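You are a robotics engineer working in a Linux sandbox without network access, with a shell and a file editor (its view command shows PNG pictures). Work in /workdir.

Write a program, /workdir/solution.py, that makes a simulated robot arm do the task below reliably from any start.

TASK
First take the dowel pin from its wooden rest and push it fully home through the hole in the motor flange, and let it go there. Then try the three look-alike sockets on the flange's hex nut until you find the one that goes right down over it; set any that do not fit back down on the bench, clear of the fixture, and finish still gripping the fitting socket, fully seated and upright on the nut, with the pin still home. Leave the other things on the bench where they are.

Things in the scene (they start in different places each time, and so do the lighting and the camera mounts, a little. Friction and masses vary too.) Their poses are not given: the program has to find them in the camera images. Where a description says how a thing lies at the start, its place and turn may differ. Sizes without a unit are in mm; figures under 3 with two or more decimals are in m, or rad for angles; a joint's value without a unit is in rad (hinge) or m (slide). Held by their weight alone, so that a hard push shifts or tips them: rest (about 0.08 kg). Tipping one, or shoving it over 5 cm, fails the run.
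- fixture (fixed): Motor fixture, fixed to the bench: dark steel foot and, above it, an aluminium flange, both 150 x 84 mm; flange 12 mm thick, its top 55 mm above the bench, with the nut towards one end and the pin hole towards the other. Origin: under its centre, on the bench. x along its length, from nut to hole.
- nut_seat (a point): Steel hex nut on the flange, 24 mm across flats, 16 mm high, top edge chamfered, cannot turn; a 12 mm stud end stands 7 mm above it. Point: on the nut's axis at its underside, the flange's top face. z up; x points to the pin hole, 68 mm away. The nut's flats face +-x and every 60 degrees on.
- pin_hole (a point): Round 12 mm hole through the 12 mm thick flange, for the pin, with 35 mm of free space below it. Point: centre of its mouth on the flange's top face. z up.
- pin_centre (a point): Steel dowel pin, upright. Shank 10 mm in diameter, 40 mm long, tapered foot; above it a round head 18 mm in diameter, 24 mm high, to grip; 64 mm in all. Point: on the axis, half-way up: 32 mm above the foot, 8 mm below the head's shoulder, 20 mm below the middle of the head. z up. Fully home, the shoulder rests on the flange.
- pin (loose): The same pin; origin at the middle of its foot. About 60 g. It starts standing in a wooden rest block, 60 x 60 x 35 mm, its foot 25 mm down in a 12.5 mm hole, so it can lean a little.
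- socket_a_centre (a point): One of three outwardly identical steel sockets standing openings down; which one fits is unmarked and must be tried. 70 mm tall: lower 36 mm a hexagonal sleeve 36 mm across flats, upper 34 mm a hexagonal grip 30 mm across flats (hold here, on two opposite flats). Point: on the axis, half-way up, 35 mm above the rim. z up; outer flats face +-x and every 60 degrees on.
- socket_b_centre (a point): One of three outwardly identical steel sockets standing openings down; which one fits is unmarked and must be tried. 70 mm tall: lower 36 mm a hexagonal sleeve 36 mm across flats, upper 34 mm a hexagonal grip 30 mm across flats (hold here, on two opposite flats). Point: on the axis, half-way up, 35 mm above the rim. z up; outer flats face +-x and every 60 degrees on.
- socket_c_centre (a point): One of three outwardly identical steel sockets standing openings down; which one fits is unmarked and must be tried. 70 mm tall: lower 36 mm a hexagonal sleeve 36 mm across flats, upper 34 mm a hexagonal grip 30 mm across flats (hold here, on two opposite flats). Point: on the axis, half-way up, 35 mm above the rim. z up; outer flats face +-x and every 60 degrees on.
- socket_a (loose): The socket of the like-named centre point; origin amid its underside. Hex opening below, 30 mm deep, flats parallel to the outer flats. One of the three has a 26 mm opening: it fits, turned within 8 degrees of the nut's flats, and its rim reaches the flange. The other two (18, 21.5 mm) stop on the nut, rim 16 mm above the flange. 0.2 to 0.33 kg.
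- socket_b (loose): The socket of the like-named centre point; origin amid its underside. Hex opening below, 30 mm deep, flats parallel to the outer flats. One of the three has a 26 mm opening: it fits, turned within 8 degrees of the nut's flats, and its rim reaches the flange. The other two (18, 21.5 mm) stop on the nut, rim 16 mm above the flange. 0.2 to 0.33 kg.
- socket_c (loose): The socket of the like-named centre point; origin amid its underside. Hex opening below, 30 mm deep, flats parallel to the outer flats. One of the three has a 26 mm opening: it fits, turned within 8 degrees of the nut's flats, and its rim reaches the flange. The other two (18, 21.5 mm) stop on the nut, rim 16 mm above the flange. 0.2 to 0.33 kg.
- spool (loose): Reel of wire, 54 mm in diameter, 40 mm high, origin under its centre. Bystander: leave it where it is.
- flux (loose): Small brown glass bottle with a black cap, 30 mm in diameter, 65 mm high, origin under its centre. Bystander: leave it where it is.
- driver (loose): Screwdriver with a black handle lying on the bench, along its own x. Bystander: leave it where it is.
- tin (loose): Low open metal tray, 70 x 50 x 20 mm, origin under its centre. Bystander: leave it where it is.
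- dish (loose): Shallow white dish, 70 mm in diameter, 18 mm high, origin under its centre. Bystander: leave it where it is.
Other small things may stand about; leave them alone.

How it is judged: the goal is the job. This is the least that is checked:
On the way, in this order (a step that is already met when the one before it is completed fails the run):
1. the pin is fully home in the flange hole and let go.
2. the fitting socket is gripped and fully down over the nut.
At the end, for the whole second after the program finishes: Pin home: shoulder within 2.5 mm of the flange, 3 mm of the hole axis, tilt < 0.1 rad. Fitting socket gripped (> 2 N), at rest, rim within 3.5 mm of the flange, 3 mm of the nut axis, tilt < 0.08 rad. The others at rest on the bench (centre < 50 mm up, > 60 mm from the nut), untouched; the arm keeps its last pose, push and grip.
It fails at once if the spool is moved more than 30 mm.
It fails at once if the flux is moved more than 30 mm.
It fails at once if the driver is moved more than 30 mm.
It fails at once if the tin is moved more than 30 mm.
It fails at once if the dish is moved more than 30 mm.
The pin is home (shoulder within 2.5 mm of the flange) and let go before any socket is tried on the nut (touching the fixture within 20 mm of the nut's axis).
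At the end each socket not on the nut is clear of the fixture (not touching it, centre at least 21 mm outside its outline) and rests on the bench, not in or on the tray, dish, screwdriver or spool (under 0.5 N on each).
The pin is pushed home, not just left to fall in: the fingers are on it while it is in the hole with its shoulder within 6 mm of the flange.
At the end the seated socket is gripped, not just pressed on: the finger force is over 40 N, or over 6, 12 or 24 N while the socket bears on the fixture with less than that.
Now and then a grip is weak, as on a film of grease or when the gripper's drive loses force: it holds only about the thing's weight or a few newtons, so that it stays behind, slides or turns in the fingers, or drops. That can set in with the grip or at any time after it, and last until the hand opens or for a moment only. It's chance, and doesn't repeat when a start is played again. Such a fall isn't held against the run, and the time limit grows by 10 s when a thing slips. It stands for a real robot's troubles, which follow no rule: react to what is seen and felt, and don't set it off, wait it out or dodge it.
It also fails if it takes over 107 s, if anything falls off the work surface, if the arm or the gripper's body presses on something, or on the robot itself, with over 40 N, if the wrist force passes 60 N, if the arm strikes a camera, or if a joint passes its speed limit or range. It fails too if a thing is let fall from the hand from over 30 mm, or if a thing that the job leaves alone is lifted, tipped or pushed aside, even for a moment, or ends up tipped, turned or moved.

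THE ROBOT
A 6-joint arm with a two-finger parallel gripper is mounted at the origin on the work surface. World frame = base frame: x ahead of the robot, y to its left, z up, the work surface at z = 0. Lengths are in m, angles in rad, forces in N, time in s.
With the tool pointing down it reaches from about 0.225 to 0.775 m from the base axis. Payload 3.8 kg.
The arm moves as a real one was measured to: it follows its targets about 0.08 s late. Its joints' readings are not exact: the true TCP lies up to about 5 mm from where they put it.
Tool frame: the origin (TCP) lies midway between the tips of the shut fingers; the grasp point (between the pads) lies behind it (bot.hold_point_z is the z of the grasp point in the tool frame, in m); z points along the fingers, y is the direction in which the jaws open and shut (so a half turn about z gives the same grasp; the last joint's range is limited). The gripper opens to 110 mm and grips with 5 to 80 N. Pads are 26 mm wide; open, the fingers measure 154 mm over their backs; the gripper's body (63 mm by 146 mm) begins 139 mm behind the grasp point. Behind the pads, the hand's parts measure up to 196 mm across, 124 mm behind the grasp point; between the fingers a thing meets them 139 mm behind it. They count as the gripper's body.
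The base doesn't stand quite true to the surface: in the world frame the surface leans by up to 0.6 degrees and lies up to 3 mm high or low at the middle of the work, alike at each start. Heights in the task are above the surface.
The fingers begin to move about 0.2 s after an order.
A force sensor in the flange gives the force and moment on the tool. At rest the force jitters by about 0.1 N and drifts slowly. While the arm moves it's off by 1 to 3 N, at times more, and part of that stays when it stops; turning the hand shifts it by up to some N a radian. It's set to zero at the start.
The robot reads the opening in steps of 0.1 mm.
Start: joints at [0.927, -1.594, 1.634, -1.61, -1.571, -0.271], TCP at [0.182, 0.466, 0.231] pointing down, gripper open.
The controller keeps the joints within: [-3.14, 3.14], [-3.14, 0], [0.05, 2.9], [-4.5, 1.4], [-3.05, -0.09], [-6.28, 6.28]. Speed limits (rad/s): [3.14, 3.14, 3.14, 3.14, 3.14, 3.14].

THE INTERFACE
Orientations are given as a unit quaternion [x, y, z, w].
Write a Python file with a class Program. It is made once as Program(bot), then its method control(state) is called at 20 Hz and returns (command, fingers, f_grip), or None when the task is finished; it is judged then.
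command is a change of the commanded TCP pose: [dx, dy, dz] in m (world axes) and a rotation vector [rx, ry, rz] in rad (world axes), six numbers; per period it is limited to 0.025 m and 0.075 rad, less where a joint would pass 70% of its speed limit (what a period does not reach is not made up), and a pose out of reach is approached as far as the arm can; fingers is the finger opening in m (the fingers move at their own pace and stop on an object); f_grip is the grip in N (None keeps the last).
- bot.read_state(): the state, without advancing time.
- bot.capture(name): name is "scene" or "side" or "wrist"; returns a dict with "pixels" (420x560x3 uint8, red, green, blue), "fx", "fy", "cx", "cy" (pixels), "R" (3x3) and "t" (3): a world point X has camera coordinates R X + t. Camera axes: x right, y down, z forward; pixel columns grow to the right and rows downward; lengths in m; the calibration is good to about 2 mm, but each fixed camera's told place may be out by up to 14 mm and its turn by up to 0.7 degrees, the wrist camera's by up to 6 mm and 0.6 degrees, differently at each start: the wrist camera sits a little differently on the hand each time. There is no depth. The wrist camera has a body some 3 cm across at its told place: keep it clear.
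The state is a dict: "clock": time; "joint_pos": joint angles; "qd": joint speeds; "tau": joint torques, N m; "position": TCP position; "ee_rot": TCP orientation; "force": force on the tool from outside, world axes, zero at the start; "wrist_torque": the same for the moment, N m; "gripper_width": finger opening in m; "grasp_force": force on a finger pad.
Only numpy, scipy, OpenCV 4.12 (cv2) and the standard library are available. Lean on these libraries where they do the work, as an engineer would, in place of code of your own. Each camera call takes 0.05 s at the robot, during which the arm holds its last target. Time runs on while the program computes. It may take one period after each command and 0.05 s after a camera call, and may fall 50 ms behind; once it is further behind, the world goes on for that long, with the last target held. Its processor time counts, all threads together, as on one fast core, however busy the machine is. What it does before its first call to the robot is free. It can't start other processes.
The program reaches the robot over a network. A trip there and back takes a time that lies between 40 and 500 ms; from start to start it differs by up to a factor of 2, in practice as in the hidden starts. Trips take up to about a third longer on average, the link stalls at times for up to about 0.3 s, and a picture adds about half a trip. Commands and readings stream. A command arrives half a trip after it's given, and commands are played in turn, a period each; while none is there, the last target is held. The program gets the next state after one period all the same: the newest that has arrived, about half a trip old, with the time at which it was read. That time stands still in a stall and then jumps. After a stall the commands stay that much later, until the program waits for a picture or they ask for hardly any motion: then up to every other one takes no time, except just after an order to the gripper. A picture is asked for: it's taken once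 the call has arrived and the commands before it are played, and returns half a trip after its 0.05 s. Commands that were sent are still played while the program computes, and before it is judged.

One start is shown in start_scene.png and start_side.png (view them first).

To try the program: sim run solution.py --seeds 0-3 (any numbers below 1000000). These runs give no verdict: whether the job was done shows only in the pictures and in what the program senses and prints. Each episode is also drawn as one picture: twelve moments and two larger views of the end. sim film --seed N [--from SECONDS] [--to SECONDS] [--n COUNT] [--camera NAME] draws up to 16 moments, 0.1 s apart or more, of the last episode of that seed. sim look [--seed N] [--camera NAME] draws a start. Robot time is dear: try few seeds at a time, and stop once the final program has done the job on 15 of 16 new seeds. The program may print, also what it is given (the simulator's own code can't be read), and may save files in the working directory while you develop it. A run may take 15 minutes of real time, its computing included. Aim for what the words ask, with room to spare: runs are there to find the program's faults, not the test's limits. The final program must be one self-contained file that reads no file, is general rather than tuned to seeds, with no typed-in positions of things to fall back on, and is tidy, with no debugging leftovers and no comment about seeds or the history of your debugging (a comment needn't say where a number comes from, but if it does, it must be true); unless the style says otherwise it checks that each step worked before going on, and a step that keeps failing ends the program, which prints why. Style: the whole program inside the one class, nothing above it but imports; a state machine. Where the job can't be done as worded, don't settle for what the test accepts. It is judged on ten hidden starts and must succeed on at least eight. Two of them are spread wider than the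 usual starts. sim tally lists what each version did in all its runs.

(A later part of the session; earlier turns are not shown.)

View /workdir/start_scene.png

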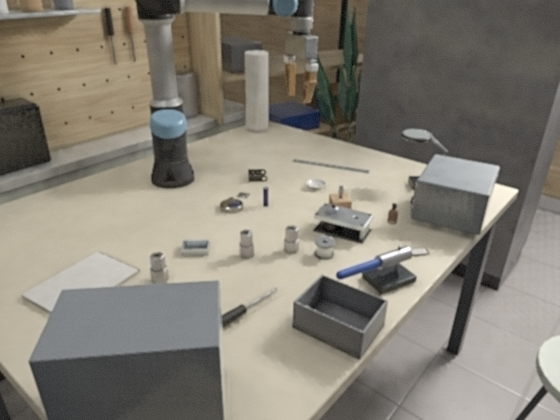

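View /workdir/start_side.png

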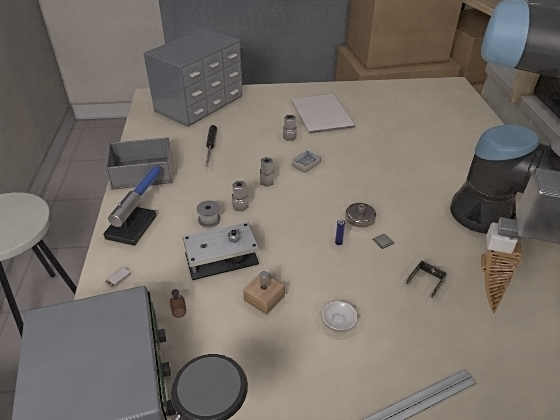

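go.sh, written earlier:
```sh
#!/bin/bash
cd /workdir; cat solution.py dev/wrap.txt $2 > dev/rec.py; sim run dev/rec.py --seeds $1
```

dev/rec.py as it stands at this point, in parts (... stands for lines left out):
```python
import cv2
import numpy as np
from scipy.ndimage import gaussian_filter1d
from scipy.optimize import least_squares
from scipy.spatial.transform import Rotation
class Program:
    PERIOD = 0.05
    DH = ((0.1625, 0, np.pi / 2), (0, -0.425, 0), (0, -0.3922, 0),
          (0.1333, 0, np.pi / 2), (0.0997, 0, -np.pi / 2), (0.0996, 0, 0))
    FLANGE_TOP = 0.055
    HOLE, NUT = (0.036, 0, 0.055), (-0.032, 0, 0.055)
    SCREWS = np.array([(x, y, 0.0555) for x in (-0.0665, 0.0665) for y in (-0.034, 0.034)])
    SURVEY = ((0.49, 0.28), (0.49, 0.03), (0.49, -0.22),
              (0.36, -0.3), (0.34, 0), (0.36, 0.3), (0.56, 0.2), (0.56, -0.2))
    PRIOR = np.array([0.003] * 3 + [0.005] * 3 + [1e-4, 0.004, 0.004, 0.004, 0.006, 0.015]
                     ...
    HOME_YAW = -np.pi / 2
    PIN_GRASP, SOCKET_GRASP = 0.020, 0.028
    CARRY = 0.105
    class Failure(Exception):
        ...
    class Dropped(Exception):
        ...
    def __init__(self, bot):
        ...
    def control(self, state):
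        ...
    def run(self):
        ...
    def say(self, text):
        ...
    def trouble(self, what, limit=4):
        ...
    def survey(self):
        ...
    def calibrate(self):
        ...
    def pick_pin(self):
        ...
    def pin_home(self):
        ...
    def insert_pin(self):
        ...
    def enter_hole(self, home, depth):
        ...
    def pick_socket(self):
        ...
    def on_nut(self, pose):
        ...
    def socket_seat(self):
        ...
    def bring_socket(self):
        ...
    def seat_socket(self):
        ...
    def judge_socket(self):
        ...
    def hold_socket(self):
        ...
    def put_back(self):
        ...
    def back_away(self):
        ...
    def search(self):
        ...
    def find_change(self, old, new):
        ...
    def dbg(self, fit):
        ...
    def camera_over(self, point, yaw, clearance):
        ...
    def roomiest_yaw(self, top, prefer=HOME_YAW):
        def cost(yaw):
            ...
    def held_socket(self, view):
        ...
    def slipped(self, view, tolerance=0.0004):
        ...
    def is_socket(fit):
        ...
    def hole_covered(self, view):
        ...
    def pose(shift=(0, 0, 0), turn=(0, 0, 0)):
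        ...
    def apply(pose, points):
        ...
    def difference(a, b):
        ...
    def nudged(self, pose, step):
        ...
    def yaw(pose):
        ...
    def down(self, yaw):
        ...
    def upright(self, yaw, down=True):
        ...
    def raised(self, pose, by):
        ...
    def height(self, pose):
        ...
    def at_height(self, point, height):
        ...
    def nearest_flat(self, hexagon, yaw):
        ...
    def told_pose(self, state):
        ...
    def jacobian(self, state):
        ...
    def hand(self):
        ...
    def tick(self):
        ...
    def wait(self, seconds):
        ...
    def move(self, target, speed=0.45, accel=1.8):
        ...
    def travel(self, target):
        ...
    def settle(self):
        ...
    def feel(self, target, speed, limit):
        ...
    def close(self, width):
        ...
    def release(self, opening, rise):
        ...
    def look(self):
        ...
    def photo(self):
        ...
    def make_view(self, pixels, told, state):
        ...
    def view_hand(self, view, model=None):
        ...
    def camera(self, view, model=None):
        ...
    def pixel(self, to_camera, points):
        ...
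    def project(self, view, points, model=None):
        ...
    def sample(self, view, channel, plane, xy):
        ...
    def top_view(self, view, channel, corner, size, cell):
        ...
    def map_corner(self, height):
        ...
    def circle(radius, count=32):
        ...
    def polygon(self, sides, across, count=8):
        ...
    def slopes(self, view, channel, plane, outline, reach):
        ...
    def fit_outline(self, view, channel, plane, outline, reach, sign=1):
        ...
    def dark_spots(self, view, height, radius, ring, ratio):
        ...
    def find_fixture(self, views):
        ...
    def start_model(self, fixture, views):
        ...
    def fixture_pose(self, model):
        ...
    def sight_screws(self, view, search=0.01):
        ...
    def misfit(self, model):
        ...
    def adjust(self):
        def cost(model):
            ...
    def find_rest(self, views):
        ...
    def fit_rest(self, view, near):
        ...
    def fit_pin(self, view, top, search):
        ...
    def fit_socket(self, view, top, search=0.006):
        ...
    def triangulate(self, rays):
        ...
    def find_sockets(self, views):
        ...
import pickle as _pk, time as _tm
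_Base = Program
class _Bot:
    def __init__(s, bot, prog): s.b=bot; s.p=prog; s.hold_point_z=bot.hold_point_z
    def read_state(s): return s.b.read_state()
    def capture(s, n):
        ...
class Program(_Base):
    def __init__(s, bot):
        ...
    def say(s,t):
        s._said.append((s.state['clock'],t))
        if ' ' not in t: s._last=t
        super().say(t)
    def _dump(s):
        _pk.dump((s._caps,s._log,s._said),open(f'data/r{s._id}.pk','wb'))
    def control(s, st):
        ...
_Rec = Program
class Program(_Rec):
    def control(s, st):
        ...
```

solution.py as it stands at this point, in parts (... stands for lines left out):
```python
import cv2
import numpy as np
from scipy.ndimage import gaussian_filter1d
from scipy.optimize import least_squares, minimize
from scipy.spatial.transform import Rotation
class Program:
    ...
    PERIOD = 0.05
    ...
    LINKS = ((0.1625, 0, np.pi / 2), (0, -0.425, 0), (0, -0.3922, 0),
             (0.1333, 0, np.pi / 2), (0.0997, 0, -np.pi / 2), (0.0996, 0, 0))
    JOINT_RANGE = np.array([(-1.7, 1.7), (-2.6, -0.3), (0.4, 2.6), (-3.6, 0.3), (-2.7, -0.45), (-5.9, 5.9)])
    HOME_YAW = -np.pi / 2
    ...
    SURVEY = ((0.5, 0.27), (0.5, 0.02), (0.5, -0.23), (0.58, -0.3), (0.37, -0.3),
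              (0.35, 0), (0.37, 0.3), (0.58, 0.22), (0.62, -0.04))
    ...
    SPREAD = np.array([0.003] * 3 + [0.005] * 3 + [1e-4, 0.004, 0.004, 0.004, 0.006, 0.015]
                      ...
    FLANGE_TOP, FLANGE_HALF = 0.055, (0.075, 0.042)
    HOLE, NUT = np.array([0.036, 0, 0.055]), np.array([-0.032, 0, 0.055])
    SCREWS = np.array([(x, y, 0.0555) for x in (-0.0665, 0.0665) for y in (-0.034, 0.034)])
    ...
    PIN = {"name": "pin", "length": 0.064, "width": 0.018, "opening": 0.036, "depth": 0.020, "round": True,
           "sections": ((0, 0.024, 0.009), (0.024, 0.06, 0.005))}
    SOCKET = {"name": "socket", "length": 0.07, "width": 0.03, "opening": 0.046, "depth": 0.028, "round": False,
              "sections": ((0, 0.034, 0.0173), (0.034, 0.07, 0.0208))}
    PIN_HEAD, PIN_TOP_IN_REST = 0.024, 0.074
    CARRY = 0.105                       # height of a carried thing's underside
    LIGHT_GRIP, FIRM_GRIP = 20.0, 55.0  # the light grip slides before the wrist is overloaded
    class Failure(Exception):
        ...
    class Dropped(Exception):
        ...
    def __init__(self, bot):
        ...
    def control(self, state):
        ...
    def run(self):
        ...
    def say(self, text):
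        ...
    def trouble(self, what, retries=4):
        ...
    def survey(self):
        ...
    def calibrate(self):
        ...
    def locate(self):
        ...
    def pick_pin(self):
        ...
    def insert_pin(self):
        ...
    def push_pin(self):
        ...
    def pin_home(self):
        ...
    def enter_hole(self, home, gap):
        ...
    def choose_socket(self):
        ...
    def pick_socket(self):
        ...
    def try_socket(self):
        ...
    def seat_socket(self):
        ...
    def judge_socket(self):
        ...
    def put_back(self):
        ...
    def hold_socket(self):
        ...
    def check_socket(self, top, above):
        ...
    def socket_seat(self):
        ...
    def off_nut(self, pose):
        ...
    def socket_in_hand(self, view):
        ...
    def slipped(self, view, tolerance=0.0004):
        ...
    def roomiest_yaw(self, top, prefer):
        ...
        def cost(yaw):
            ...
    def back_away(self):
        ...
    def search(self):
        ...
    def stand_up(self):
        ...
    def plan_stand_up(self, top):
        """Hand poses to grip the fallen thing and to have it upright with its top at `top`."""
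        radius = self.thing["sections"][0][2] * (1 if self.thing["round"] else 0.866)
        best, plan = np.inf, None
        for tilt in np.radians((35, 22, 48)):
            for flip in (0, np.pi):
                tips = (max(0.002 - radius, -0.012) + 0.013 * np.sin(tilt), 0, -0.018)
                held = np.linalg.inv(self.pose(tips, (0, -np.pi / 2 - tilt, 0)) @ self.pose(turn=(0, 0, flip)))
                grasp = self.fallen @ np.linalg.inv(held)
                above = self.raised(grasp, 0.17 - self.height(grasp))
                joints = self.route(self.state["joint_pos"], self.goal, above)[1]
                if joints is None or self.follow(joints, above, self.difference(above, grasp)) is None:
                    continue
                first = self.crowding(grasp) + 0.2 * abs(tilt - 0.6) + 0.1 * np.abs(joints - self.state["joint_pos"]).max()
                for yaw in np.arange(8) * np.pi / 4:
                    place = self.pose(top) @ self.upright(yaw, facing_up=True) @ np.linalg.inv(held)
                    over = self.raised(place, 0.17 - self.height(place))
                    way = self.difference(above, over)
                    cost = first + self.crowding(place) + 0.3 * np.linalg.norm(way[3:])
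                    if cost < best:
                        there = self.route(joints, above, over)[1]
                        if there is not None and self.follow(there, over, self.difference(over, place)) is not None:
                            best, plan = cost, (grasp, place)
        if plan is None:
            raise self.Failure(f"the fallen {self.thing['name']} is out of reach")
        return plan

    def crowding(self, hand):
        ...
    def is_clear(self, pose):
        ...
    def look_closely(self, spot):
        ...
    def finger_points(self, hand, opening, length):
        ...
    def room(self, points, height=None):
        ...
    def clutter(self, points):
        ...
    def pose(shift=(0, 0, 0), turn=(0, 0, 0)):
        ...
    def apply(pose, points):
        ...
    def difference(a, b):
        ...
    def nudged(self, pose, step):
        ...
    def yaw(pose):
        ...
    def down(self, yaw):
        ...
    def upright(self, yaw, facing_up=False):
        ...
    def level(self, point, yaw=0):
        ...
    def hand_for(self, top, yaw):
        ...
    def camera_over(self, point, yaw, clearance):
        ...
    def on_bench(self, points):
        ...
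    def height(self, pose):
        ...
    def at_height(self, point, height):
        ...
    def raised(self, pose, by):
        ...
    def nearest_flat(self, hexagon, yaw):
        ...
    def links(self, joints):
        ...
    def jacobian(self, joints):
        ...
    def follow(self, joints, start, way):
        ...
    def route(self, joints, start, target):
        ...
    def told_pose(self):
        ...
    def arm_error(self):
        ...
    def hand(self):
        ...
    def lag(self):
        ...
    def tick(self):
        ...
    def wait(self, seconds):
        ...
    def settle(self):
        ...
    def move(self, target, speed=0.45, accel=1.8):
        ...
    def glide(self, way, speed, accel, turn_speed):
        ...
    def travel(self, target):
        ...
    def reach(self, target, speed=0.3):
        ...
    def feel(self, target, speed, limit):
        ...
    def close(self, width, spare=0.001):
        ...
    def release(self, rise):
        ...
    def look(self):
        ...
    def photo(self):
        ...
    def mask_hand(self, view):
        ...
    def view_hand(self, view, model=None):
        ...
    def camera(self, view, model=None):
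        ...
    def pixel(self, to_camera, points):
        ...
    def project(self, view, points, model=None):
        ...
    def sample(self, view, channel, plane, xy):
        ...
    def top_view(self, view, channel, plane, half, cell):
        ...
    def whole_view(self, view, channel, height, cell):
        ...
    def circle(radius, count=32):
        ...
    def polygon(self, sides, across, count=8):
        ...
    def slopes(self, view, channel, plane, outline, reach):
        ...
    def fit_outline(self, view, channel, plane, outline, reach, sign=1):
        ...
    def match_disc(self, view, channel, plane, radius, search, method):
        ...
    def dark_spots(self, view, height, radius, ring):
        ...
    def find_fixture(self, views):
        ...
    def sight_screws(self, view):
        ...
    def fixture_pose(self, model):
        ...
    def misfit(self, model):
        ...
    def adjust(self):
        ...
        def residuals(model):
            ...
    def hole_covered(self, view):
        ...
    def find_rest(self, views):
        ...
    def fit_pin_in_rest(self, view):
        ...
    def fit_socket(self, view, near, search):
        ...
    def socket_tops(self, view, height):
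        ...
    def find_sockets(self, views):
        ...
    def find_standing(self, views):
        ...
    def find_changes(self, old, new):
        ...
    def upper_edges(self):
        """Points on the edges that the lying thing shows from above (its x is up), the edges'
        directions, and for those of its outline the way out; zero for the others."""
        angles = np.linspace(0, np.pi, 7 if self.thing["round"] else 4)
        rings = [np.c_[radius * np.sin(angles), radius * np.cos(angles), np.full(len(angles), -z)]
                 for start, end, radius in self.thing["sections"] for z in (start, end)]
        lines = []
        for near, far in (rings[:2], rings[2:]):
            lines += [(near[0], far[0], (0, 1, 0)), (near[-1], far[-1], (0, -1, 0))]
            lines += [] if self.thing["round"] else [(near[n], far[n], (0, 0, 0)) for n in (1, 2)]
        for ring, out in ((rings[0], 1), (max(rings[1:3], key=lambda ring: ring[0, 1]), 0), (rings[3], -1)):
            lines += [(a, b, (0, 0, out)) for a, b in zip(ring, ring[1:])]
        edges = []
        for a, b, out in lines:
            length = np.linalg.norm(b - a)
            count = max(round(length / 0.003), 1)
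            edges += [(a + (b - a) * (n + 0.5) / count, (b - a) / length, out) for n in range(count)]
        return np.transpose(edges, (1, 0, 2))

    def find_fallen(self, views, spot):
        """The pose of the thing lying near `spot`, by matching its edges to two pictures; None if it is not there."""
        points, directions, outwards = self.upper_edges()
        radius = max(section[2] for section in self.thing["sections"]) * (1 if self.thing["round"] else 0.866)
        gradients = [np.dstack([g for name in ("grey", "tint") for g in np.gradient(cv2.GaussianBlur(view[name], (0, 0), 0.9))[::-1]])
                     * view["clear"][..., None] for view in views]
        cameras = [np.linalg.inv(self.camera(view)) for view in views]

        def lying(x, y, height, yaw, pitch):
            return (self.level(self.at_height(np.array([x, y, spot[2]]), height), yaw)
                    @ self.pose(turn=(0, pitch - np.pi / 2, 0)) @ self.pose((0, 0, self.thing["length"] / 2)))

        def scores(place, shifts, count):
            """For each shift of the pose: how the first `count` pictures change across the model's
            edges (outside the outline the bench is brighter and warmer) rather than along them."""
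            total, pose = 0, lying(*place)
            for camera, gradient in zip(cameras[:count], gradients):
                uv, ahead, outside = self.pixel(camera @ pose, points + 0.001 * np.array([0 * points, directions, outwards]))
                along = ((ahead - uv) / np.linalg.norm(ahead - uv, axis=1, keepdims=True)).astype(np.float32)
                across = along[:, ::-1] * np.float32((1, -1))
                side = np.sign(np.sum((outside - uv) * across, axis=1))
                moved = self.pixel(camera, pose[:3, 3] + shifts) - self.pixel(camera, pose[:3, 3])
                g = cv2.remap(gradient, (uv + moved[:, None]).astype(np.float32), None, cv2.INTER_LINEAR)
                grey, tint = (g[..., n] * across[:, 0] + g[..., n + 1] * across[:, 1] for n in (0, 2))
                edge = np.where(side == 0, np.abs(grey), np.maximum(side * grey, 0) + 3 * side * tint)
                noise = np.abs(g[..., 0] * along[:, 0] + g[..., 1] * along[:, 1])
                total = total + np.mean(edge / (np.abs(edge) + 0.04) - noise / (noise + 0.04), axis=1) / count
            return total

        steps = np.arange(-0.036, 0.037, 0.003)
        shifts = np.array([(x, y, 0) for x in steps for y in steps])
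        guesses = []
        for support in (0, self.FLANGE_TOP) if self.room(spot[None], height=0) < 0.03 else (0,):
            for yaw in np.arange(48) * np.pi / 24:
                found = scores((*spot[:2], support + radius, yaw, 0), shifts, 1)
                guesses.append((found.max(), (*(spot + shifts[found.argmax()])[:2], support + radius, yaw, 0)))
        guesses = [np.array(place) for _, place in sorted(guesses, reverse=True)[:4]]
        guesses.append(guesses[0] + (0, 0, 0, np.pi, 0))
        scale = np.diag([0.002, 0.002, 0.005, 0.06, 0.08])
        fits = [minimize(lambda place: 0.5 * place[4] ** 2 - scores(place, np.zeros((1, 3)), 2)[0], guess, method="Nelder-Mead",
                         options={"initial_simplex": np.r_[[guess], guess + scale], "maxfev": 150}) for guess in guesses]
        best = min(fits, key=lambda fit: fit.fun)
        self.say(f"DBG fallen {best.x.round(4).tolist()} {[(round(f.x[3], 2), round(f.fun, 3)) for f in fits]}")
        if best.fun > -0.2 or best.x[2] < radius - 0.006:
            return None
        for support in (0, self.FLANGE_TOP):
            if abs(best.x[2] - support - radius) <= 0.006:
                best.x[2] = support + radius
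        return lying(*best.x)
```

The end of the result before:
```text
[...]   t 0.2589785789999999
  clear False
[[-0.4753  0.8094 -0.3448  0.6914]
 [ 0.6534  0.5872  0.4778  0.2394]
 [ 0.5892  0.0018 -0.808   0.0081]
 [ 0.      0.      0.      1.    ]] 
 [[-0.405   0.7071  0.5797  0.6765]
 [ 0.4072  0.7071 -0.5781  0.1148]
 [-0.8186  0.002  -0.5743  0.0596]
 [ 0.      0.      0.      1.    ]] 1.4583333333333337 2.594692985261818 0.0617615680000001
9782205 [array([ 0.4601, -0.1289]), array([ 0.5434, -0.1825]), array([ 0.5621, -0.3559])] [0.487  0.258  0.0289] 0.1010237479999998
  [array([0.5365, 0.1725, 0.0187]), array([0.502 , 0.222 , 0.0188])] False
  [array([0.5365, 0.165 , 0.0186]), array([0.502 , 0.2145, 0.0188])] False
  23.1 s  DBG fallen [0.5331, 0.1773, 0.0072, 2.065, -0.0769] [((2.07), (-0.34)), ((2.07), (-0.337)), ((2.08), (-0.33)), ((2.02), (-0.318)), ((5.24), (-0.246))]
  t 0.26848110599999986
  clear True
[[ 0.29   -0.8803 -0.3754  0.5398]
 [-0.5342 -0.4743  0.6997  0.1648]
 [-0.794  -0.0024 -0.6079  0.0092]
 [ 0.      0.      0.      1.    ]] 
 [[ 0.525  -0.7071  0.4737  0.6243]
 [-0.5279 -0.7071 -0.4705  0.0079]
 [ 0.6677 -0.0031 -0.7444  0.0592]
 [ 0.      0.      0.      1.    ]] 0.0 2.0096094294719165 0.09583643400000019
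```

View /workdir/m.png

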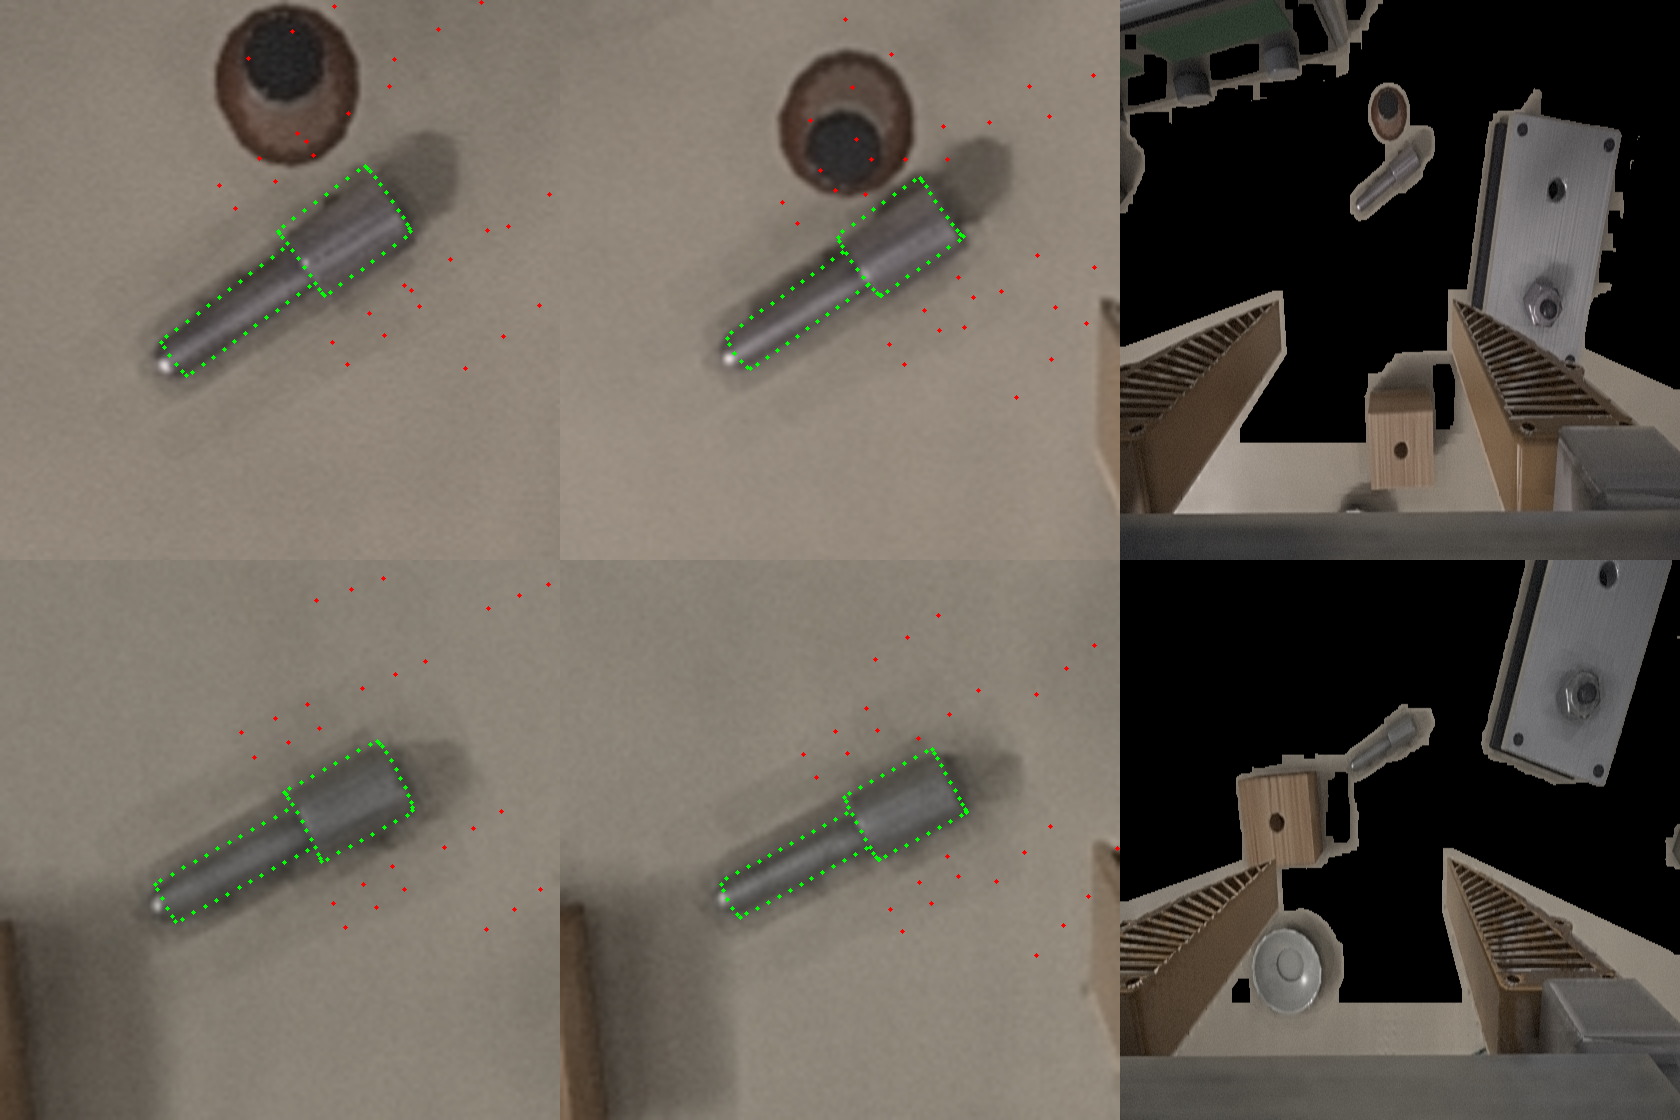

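```bash
cd /workdir; python3 - <<'E'
s=open('solution.py').read()
s=s.replace("""        cameras = [np.linalg.inv(self.camera(view)) for view in views]

        def lying""","""        warmths = [np.where(view["clear"] > 0, cv2.blur(view["warmth"], (3, 3)).clip(-0.15, 0), -0.05) for view in views]
        cameras = [np.linalg.inv(self.camera(view)) for view in views]

        def lying""")
s=s.replace("for camera, gradient in zip(cameras[:count], gradients):","for camera, gradient, warmth in zip(cameras[:count], gradients, warmths):")
s=s.replace("""                g = cv2.remap(gradient, (uv + moved[:, None]).astype(np.float32), None, cv2.INTER_LINEAR)
""","""                uv, out = (uv + moved[:, None]).astype(np.float32), (3 * side[:, None] * across).astype(np.float32)
                g = cv2.remap(gradient, uv, None, cv2.INTER_LINEAR)
                step = cv2.remap(warmth, uv + out, None, cv2.INTER_LINEAR) - cv2.remap(warmth, uv - out, None, cv2.INTER_LINEAR)
""")
s=s.replace("noise / (noise + 0.04), axis=1) / count","noise / (noise + 0.04) + 10 * step, axis=1) / count")
s=s.replace("""sorted(guesses, reverse=True)[:4]]
        guesses.append(guesses[0] + (0, 0, 0, np.pi, 0))""","""sorted(guesses, reverse=True)[:3]]
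        guesses += [guess + (0, 0, 0, np.pi, 0) for guess in guesses]""")
open('solution.py','w').write(s)
E
cd dev; python3 t5.py | sed 's/np.float64//g' | grep -E "DBG|  t|clear"
```

View /workdir/m.png

```text
  34.9 s  DBG fallen [0.4885, 0.0039, 0.0219, 4.7351, -0.0118] [((4.74), (-0.416)), ((1.5), (-0.395)), ((4.5), (-0.343)), ((7.82), (-0.392)), ((4.74), (-0.415)), ((7.78), (-0.336))]
  t 0.5121944150000002
  clear True
  35.9 s  DBG fallen [0.5656, 0.0651, 0.0767, 2.9357, -0.0398] [((2.91), (-0.261)), ((6.09), (-0.207)), ((2.94), (-0.288)), ((6.09), (-0.207)), ((9.19), (-0.261)), ((6.12), (-0.217))]
  t 0.7002039309999999
  clear False
  25.1 s  DBG fallen [0.6824, 0.2503, 0.0103, 2.1695, -0.0594] [((2.17), (-0.874)), ((2.16), (-0.873)), ((2.15), (-0.868)), ((5.19), (-0.712)), ((5.18), (-0.719)), ((5.18), (-0.713))]
  t 0.35917411700000024
  clear False
  23.1 s  DBG fallen [0.5329, 0.1772, 0.0077, 2.0615, -0.1079] [((2.06), (-0.911)), ((2.05), (-0.911)), ((2.06), (-0.911)), ((5.21), (-0.687)), ((5.14), (-0.693)), ((5.19), (-0.694))]
  t 0.3375706799999998
  clear True
```

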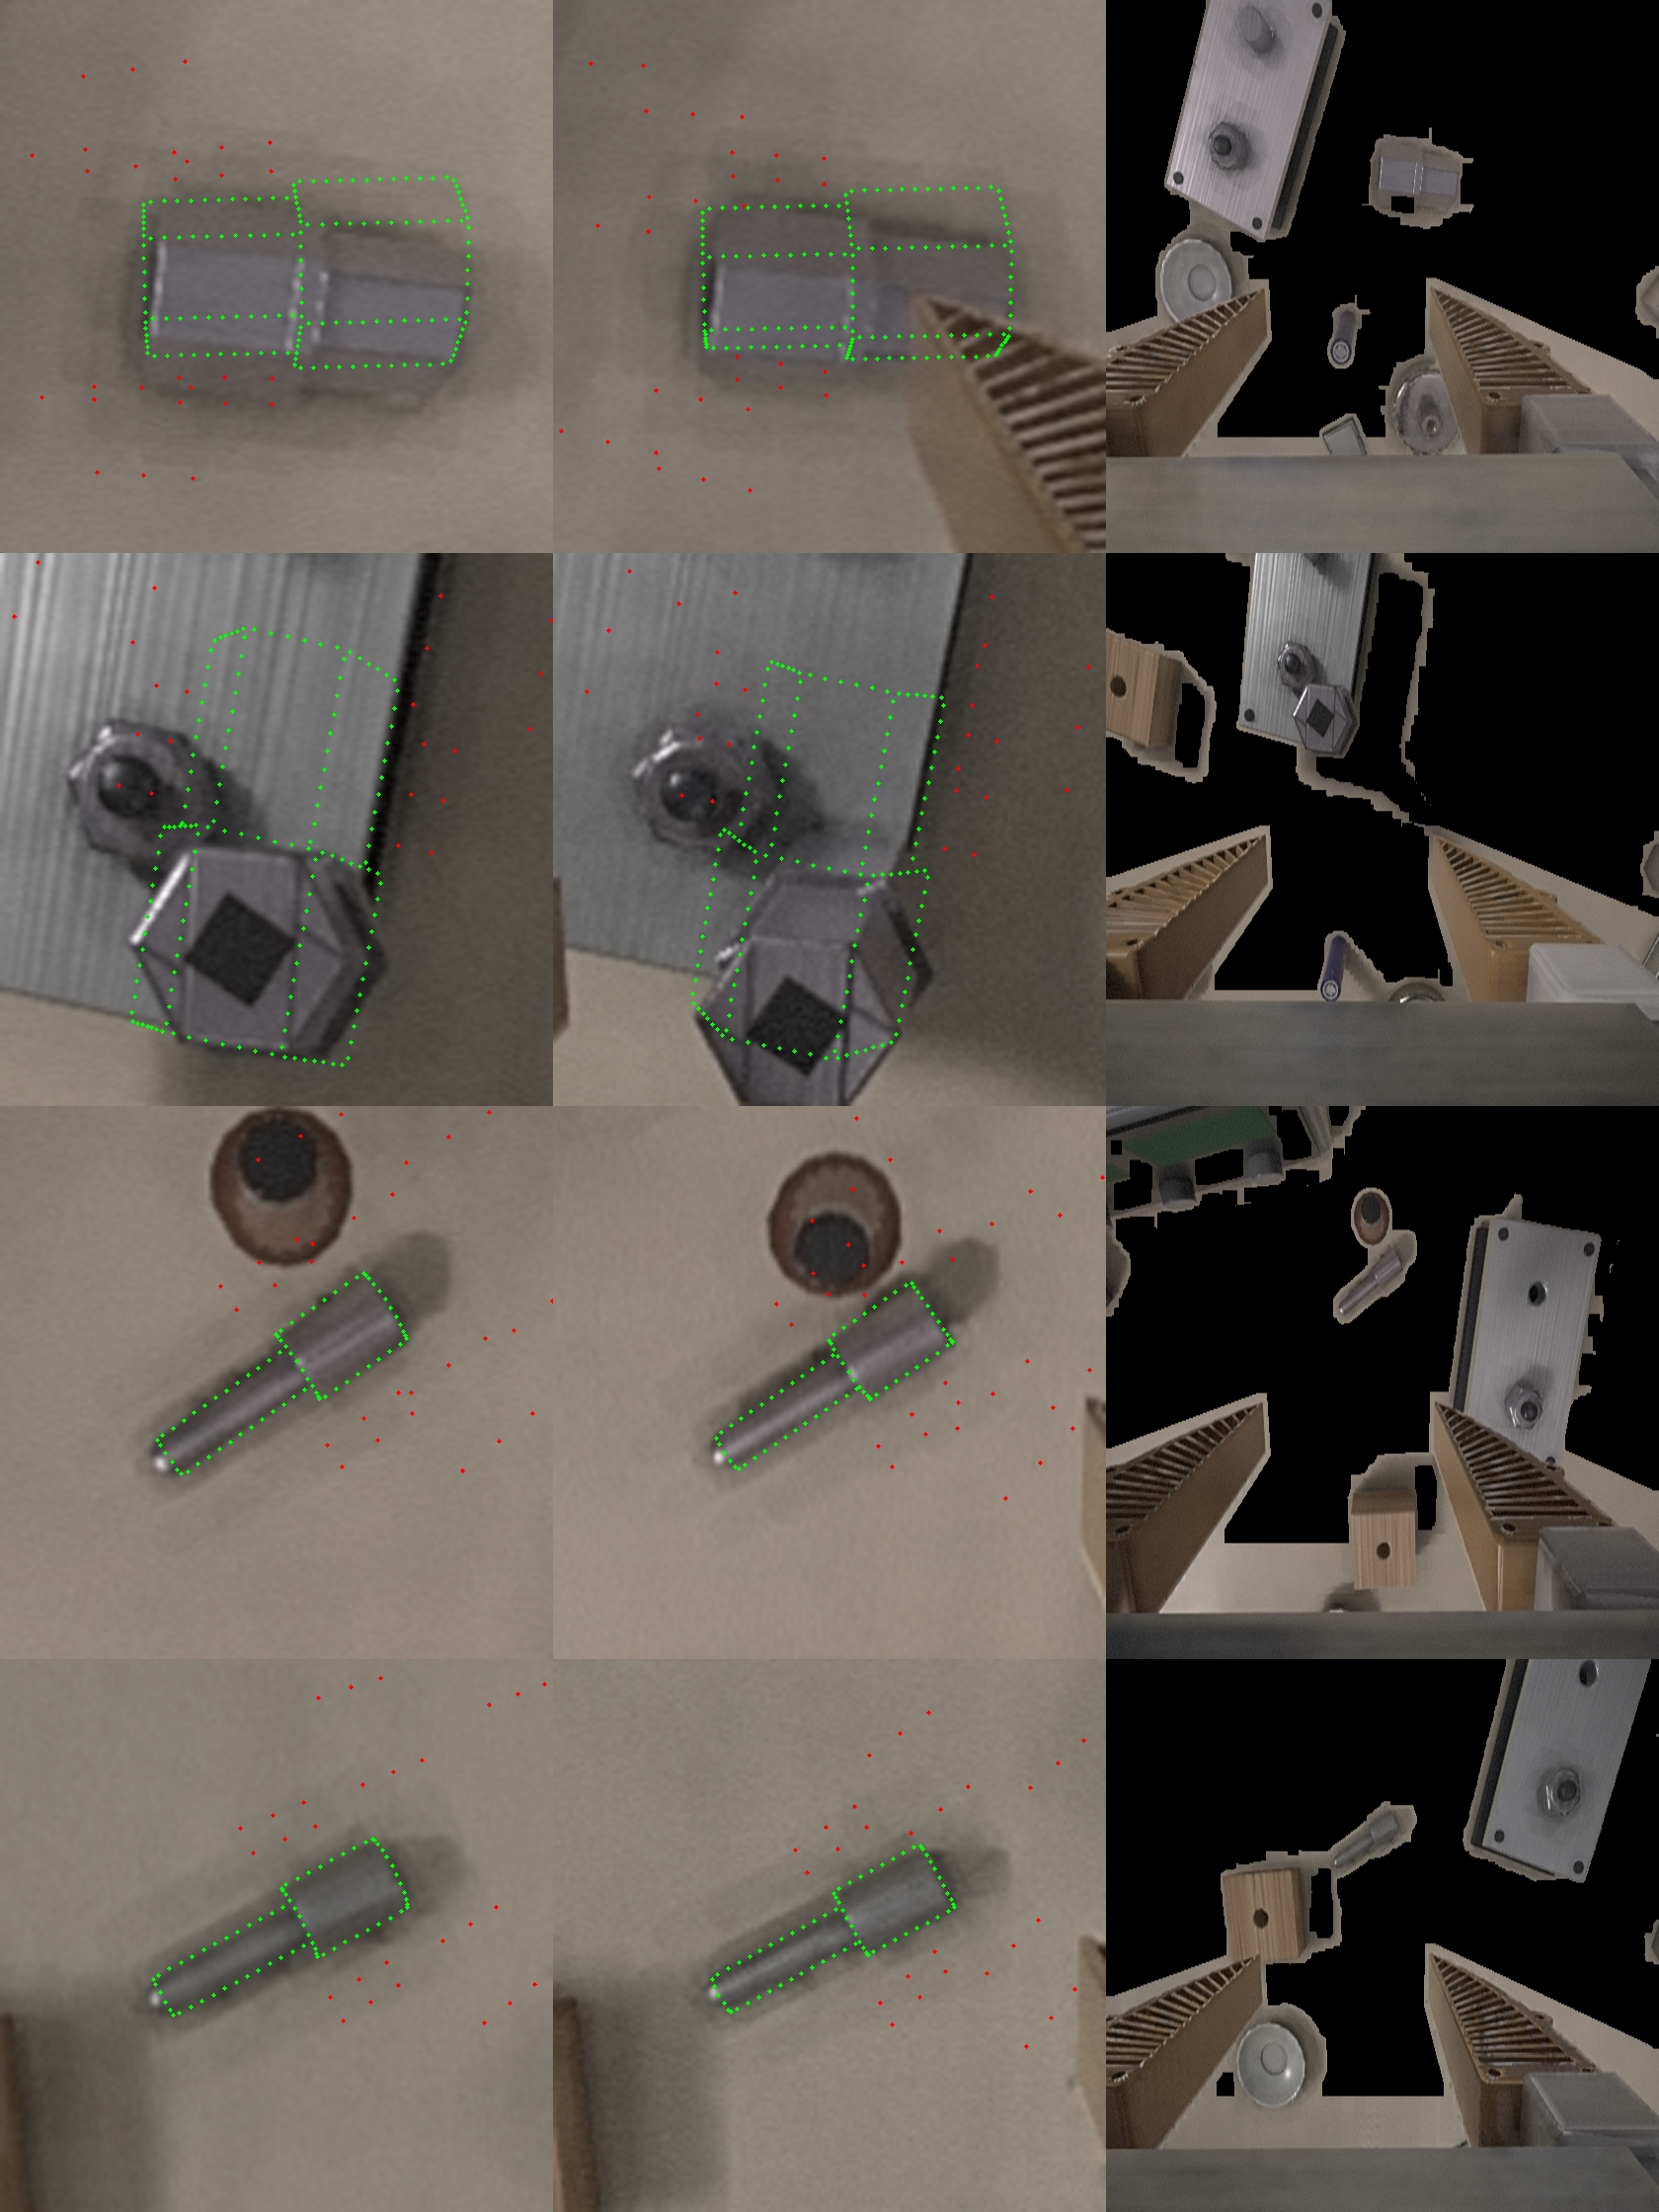

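```bash
cd /workdir; python3 - <<'E'
s=open('solution.py').read()
s=s.replace("""[(near[n], far[n], (0, 0, 0)) for n in (1, 2)]""","""[(near[1], far[1], (0, 1, 0)), (near[2], far[2], (0, -1, 0))]""")
s=s.replace("edge = np.where(side == 0, np.abs(grey), np.maximum(side * grey, 0) + 3 * side * tint)","edge = (np.maximum(side * grey, 0) if self.thing[\"round\"] else np.abs(grey)) + 3 * side * tint")
open('solution.py','w').write(s)
E
cd dev; python3 t5.py | sed 's/np.float64//g' | grep -E "DBG|  t|clear"; python3 -c "
import cv2;cv2.imwrite('../m.png',cv2.imread('../m.png')[:560])"
```

View /workdir/m.png

```text
  34.9 s  DBG fallen [0.4814, 0.003, 0.0149, 1.4605, -0.0199] [((1.46), (-0.77)), ((1.46), (-0.768)), ((4.61), (-0.643)), ((4.61), (-0.643)), ((4.6), (-0.642)), ((7.74), (-0.77))]
  t 0.5126626459999999
  clear True
  35.9 s  DBG fallen [0.5656, 0.0652, 0.0767, 2.9252, -0.0462] [((2.93), (-0.373)), ((5.99), (-0.312)), ((2.94), (-0.368)), ((5.99), (-0.312)), ((9.21), (-0.373)), ((6.18), (-0.309))]
  t 0.7062777740000001
  clear False
  25.1 s  DBG fallen [0.6822, 0.2504, 0.0095, 2.1644, -0.0854] [((2.18), (-0.797)), ((2.16), (-0.8)), ((2.16), (-0.793)), ((5.25), (-0.655)), ((5.17), (-0.687)), ((5.16), (-0.685))]
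  t 0.3419680940000003
  clear False
  23.1 s  DBG fallen [0.5322, 0.1775, 0.005, 2.0399, -0.1073] [((2.06), (-0.841)), ((2.04), (-0.842)), ((5.24), (-0.662)), ((5.18), (-0.661)), ((5.14), (-0.668)), ((8.35), (-0.837))]
  t 0.328271553
  clear True
```

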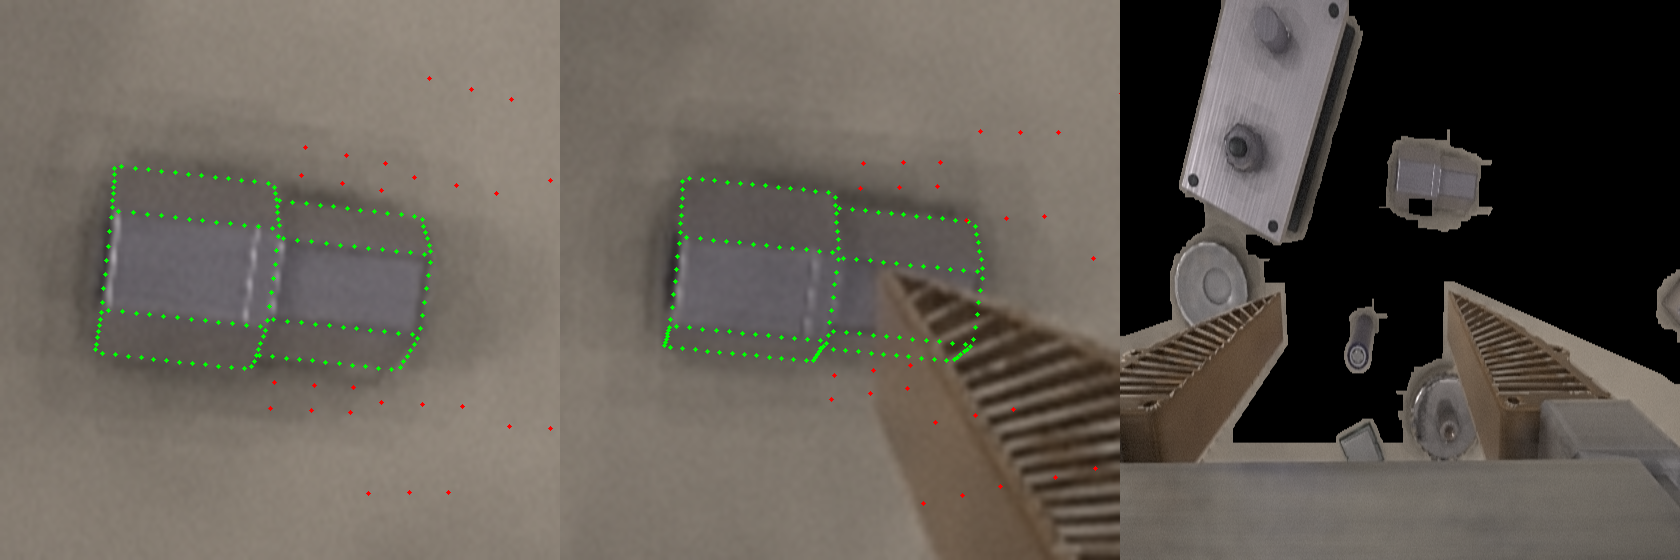

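```bash
cd /workdir; python3 - <<'E'
s=open('solution.py').read()
s=s.replace("best.fun > -0.2 or","best.fun > -0.42 or")
s=s.replace("""            if abs(best.x[2] - support - radius) <= 0.006:
                best.x[2] = support + radius
""","""            if abs(best.x[2] - support - radius) <= 0.006 and abs(best.x[4]) < 0.16:    # it lies flat
                best.x[[2, 4]] = support + radius, 0
""")
s=s.replace("""                joints = self.route(self.state["joint_pos"], self.goal, above)[1]
                if joints is None or self.follow(joints, above, self.difference(above, grasp)) is None:
                    continue
                first = self.crowding(grasp) + 0.2""","""                joints, crowded = self.route(self.state["joint_pos"], self.goal, above)[1], self.crowding(grasp)
                if crowded > 1.5 or joints is None or self.follow(joints, above, self.difference(above, grasp)) is None:
                    continue
                first = crowded + 0.2""")
s=s.replace("is out of reach\")","cannot be reached without disturbing something\")")
open('solution.py','w').write(s)
w=open('dev/wrap.txt').read()
w=w.replace("    def _dump(s):","""    def feel(s,t,v,l):
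        r=yield from super().feel(t,v,l)
        if r: s.say(f'   . touch {1e3*(s.height(s.hand())-s.height(t)):.1f} above target (v={v})')
        return r
    def close(s,*a,**k):
        r=yield from super().close(*a,**k)
        if not r or s._last=='stand_up': s.say(f"   . closed {s.state['gripper_width']:.4f} {s.state['grasp_force']:.1f}")
        return r
    def plan_stand_up(s,top):
        g,p=super().plan_stand_up(top); s.say(f'   . plan z {g[:3,2].round(2)} {p[:3,2].round(2)} crowd {s.crowding(g):.2f} {s.crowding(p):.2f}'); return g,p
    def _dump(s):""")
open('dev/wrap.txt','w').write(w)
E
cat >> dev/drop_s.txt <<'E'
Program.is_clear=lambda s,p: False
E
cat > dev/f.sh <<'E'
grep -vE "s  (survey|calibrate|locate|choose_socket|judge_socket|seat_socket|push_pin)$|drawn|printed" | sed 's/np.float64//g; s/(forces smoothed.*limit)//'
E
dev/go.sh 4,8,9 dev/drop_s.txt | bash dev/f.sh; dev/go.sh 7,10 dev/drop_p.txt | bash dev/f.sh
```

```text
seed 4: ran (74.0 s, 0.28 s of it while the program computed)
  peaks : {'wrist_N': 14.84, 'joint_speed': 0.64}
      10.3 s  pick_pin
      14.5 s  insert_pin
      20.5 s     . touch 2.1 above target (v=0.006)
      21.9 s  pick_socket
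      26.1 s  try_socket
      31.9 s     . touch 3.5 above target (v=0.008)
      32.3 s  this socket stops on the nut
      33.1 s  put_back
      37.0 s     . touch 3.0 above target (v=0.008)
      38.5 s  pick_socket
      43.0 s  try_socket
      49.1 s     . touch 5.1 above target (v=0.008)
      49.5 s  this socket stops on the nut
      50.3 s  put_back
      55.3 s     . touch 2.9 above target (v=0.008)
      56.8 s  pick_socket
      60.8 s  try_socket
      71.3 s     . touch 2.9 above target (v=0.006)
      71.7 s  hold_socket
      72.6 s  done: the pin is home and the fitting socket is seated and gripped
    rec 2577897 cpu 1.01
seed 8: ran (68.53 s, 0.21 s of it while the program computed)
  peaks : {'wrist_N': 20.67, 'joint_speed': 0.65}
      10.6 s  pick_pin
      15.3 s  insert_pin
      22.0 s     . touch 1.8 above target (v=0.006)
      23.5 s  pick_socket
      28.2 s  try_socket
      34.8 s     . touch 3.7 above target (v=0.008)
      35.3 s  this socket stops on the nut
      36.2 s  put_back
      40.6 s     . touch 0.4 above target (v=0.008)
      42.2 s  pick_socket
      45.9 s  the socket slipped out of the fingers
      45.9 s  back_away
      47.8 s  pick_socket
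      52.2 s  try_socket
      65.6 s     . touch 1.5 above target (v=0.006)
      66.1 s  hold_socket
      67.1 s  done: the pin is home and the fitting socket is seated and gripped
    rec 14564925 cpu 0.86
seed 9: ran (47.76 s, 0.21 s of it while the program computed)
  peaks : {'wrist_N': 10.74, 'joint_speed': 0.61}
       9.9 s  pick_pin
      14.3 s  insert_pin
      22.0 s  the pin was not felt to stop fully home
      22.0 s  pick_pin
      25.4 s     . touch 2.4 above target (v=0.006)
      26.8 s  pick_socket
      31.1 s  try_socket
      45.1 s     . touch 2.2 above target (v=0.006)
      45.5 s  hold_socket
      46.4 s  done: the pin is home and the fitting socket is seated and gripped
    rec 10818869 cpu 0.67
3 run
seed 7: ran (24.18 s, 0.64 s of it while the program computed)
  peaks : {'wrist_N': 9.37, 'joint_speed': 0.61}
      10.1 s  pick_pin
      14.7 s  insert_pin
    INJECT 15.125 10
      15.8 s  the pin slipped out of the fingers
      15.8 s  back_away
      16.7 s  search
      16.7 s  searching for the pin
      22.4 s  DBG fallen [0.6015, 0.0892, 0.0084, 2.6828, 0.0207] [((2.68), (-1.014)), ((2.69), (-1.014)), ((2.7), (-0.981)), ((5.9), (-0.697)), ((5.78), (-0.683)), ((5.75), (-0.677))]
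      22.4 s  stand_up
      22.4 s  giving up: the fallen pin cannot be reached without disturbing something
    rec 12145560 cpu 0.91
seed 10: ran (63.98 s, 0.67 s of it while the program computed)
  peaks : {'wrist_N': 18.33, 'joint_speed': 0.64}
      10.8 s  pick_pin
      15.2 s  insert_pin
    INJECT 15.5833 8
      16.3 s  the pin slipped out of the fingers
      16.3 s  back_away
      17.2 s  search
      17.2 s  searching for the pin
      22.9 s  DBG fallen [0.6362, 0.1364, 0.0088, 2.0174, 0.0162] [((2.02), (-1.228)), ((2.02), (-1.228)), ((5.13), (-0.873)), ((5.2), (-0.891)), ((5.2), (-0.895)), ((8.3), (-1.227))]
      22.9 s  stand_up
      22.9 s     . plan z [-0.32  0.67 -0.67] [ 0.47 -0.47 -0.74] crowd 0.82 2.01
      32.3 s     . closed 0.0147 25.0
      41.2 s  pick_pin
      44.9 s     . touch 2.3 above target (v=0.006)
      46.3 s  pick_socket
      50.9 s  try_socket
      61.1 s     . touch 2.8 above target (v=0.006)
      61.6 s  hold_socket
      62.5 s  done: the pin is home and the fitting socket is seated and gripped
    rec 6741423 cpu 1.1
2 run
```

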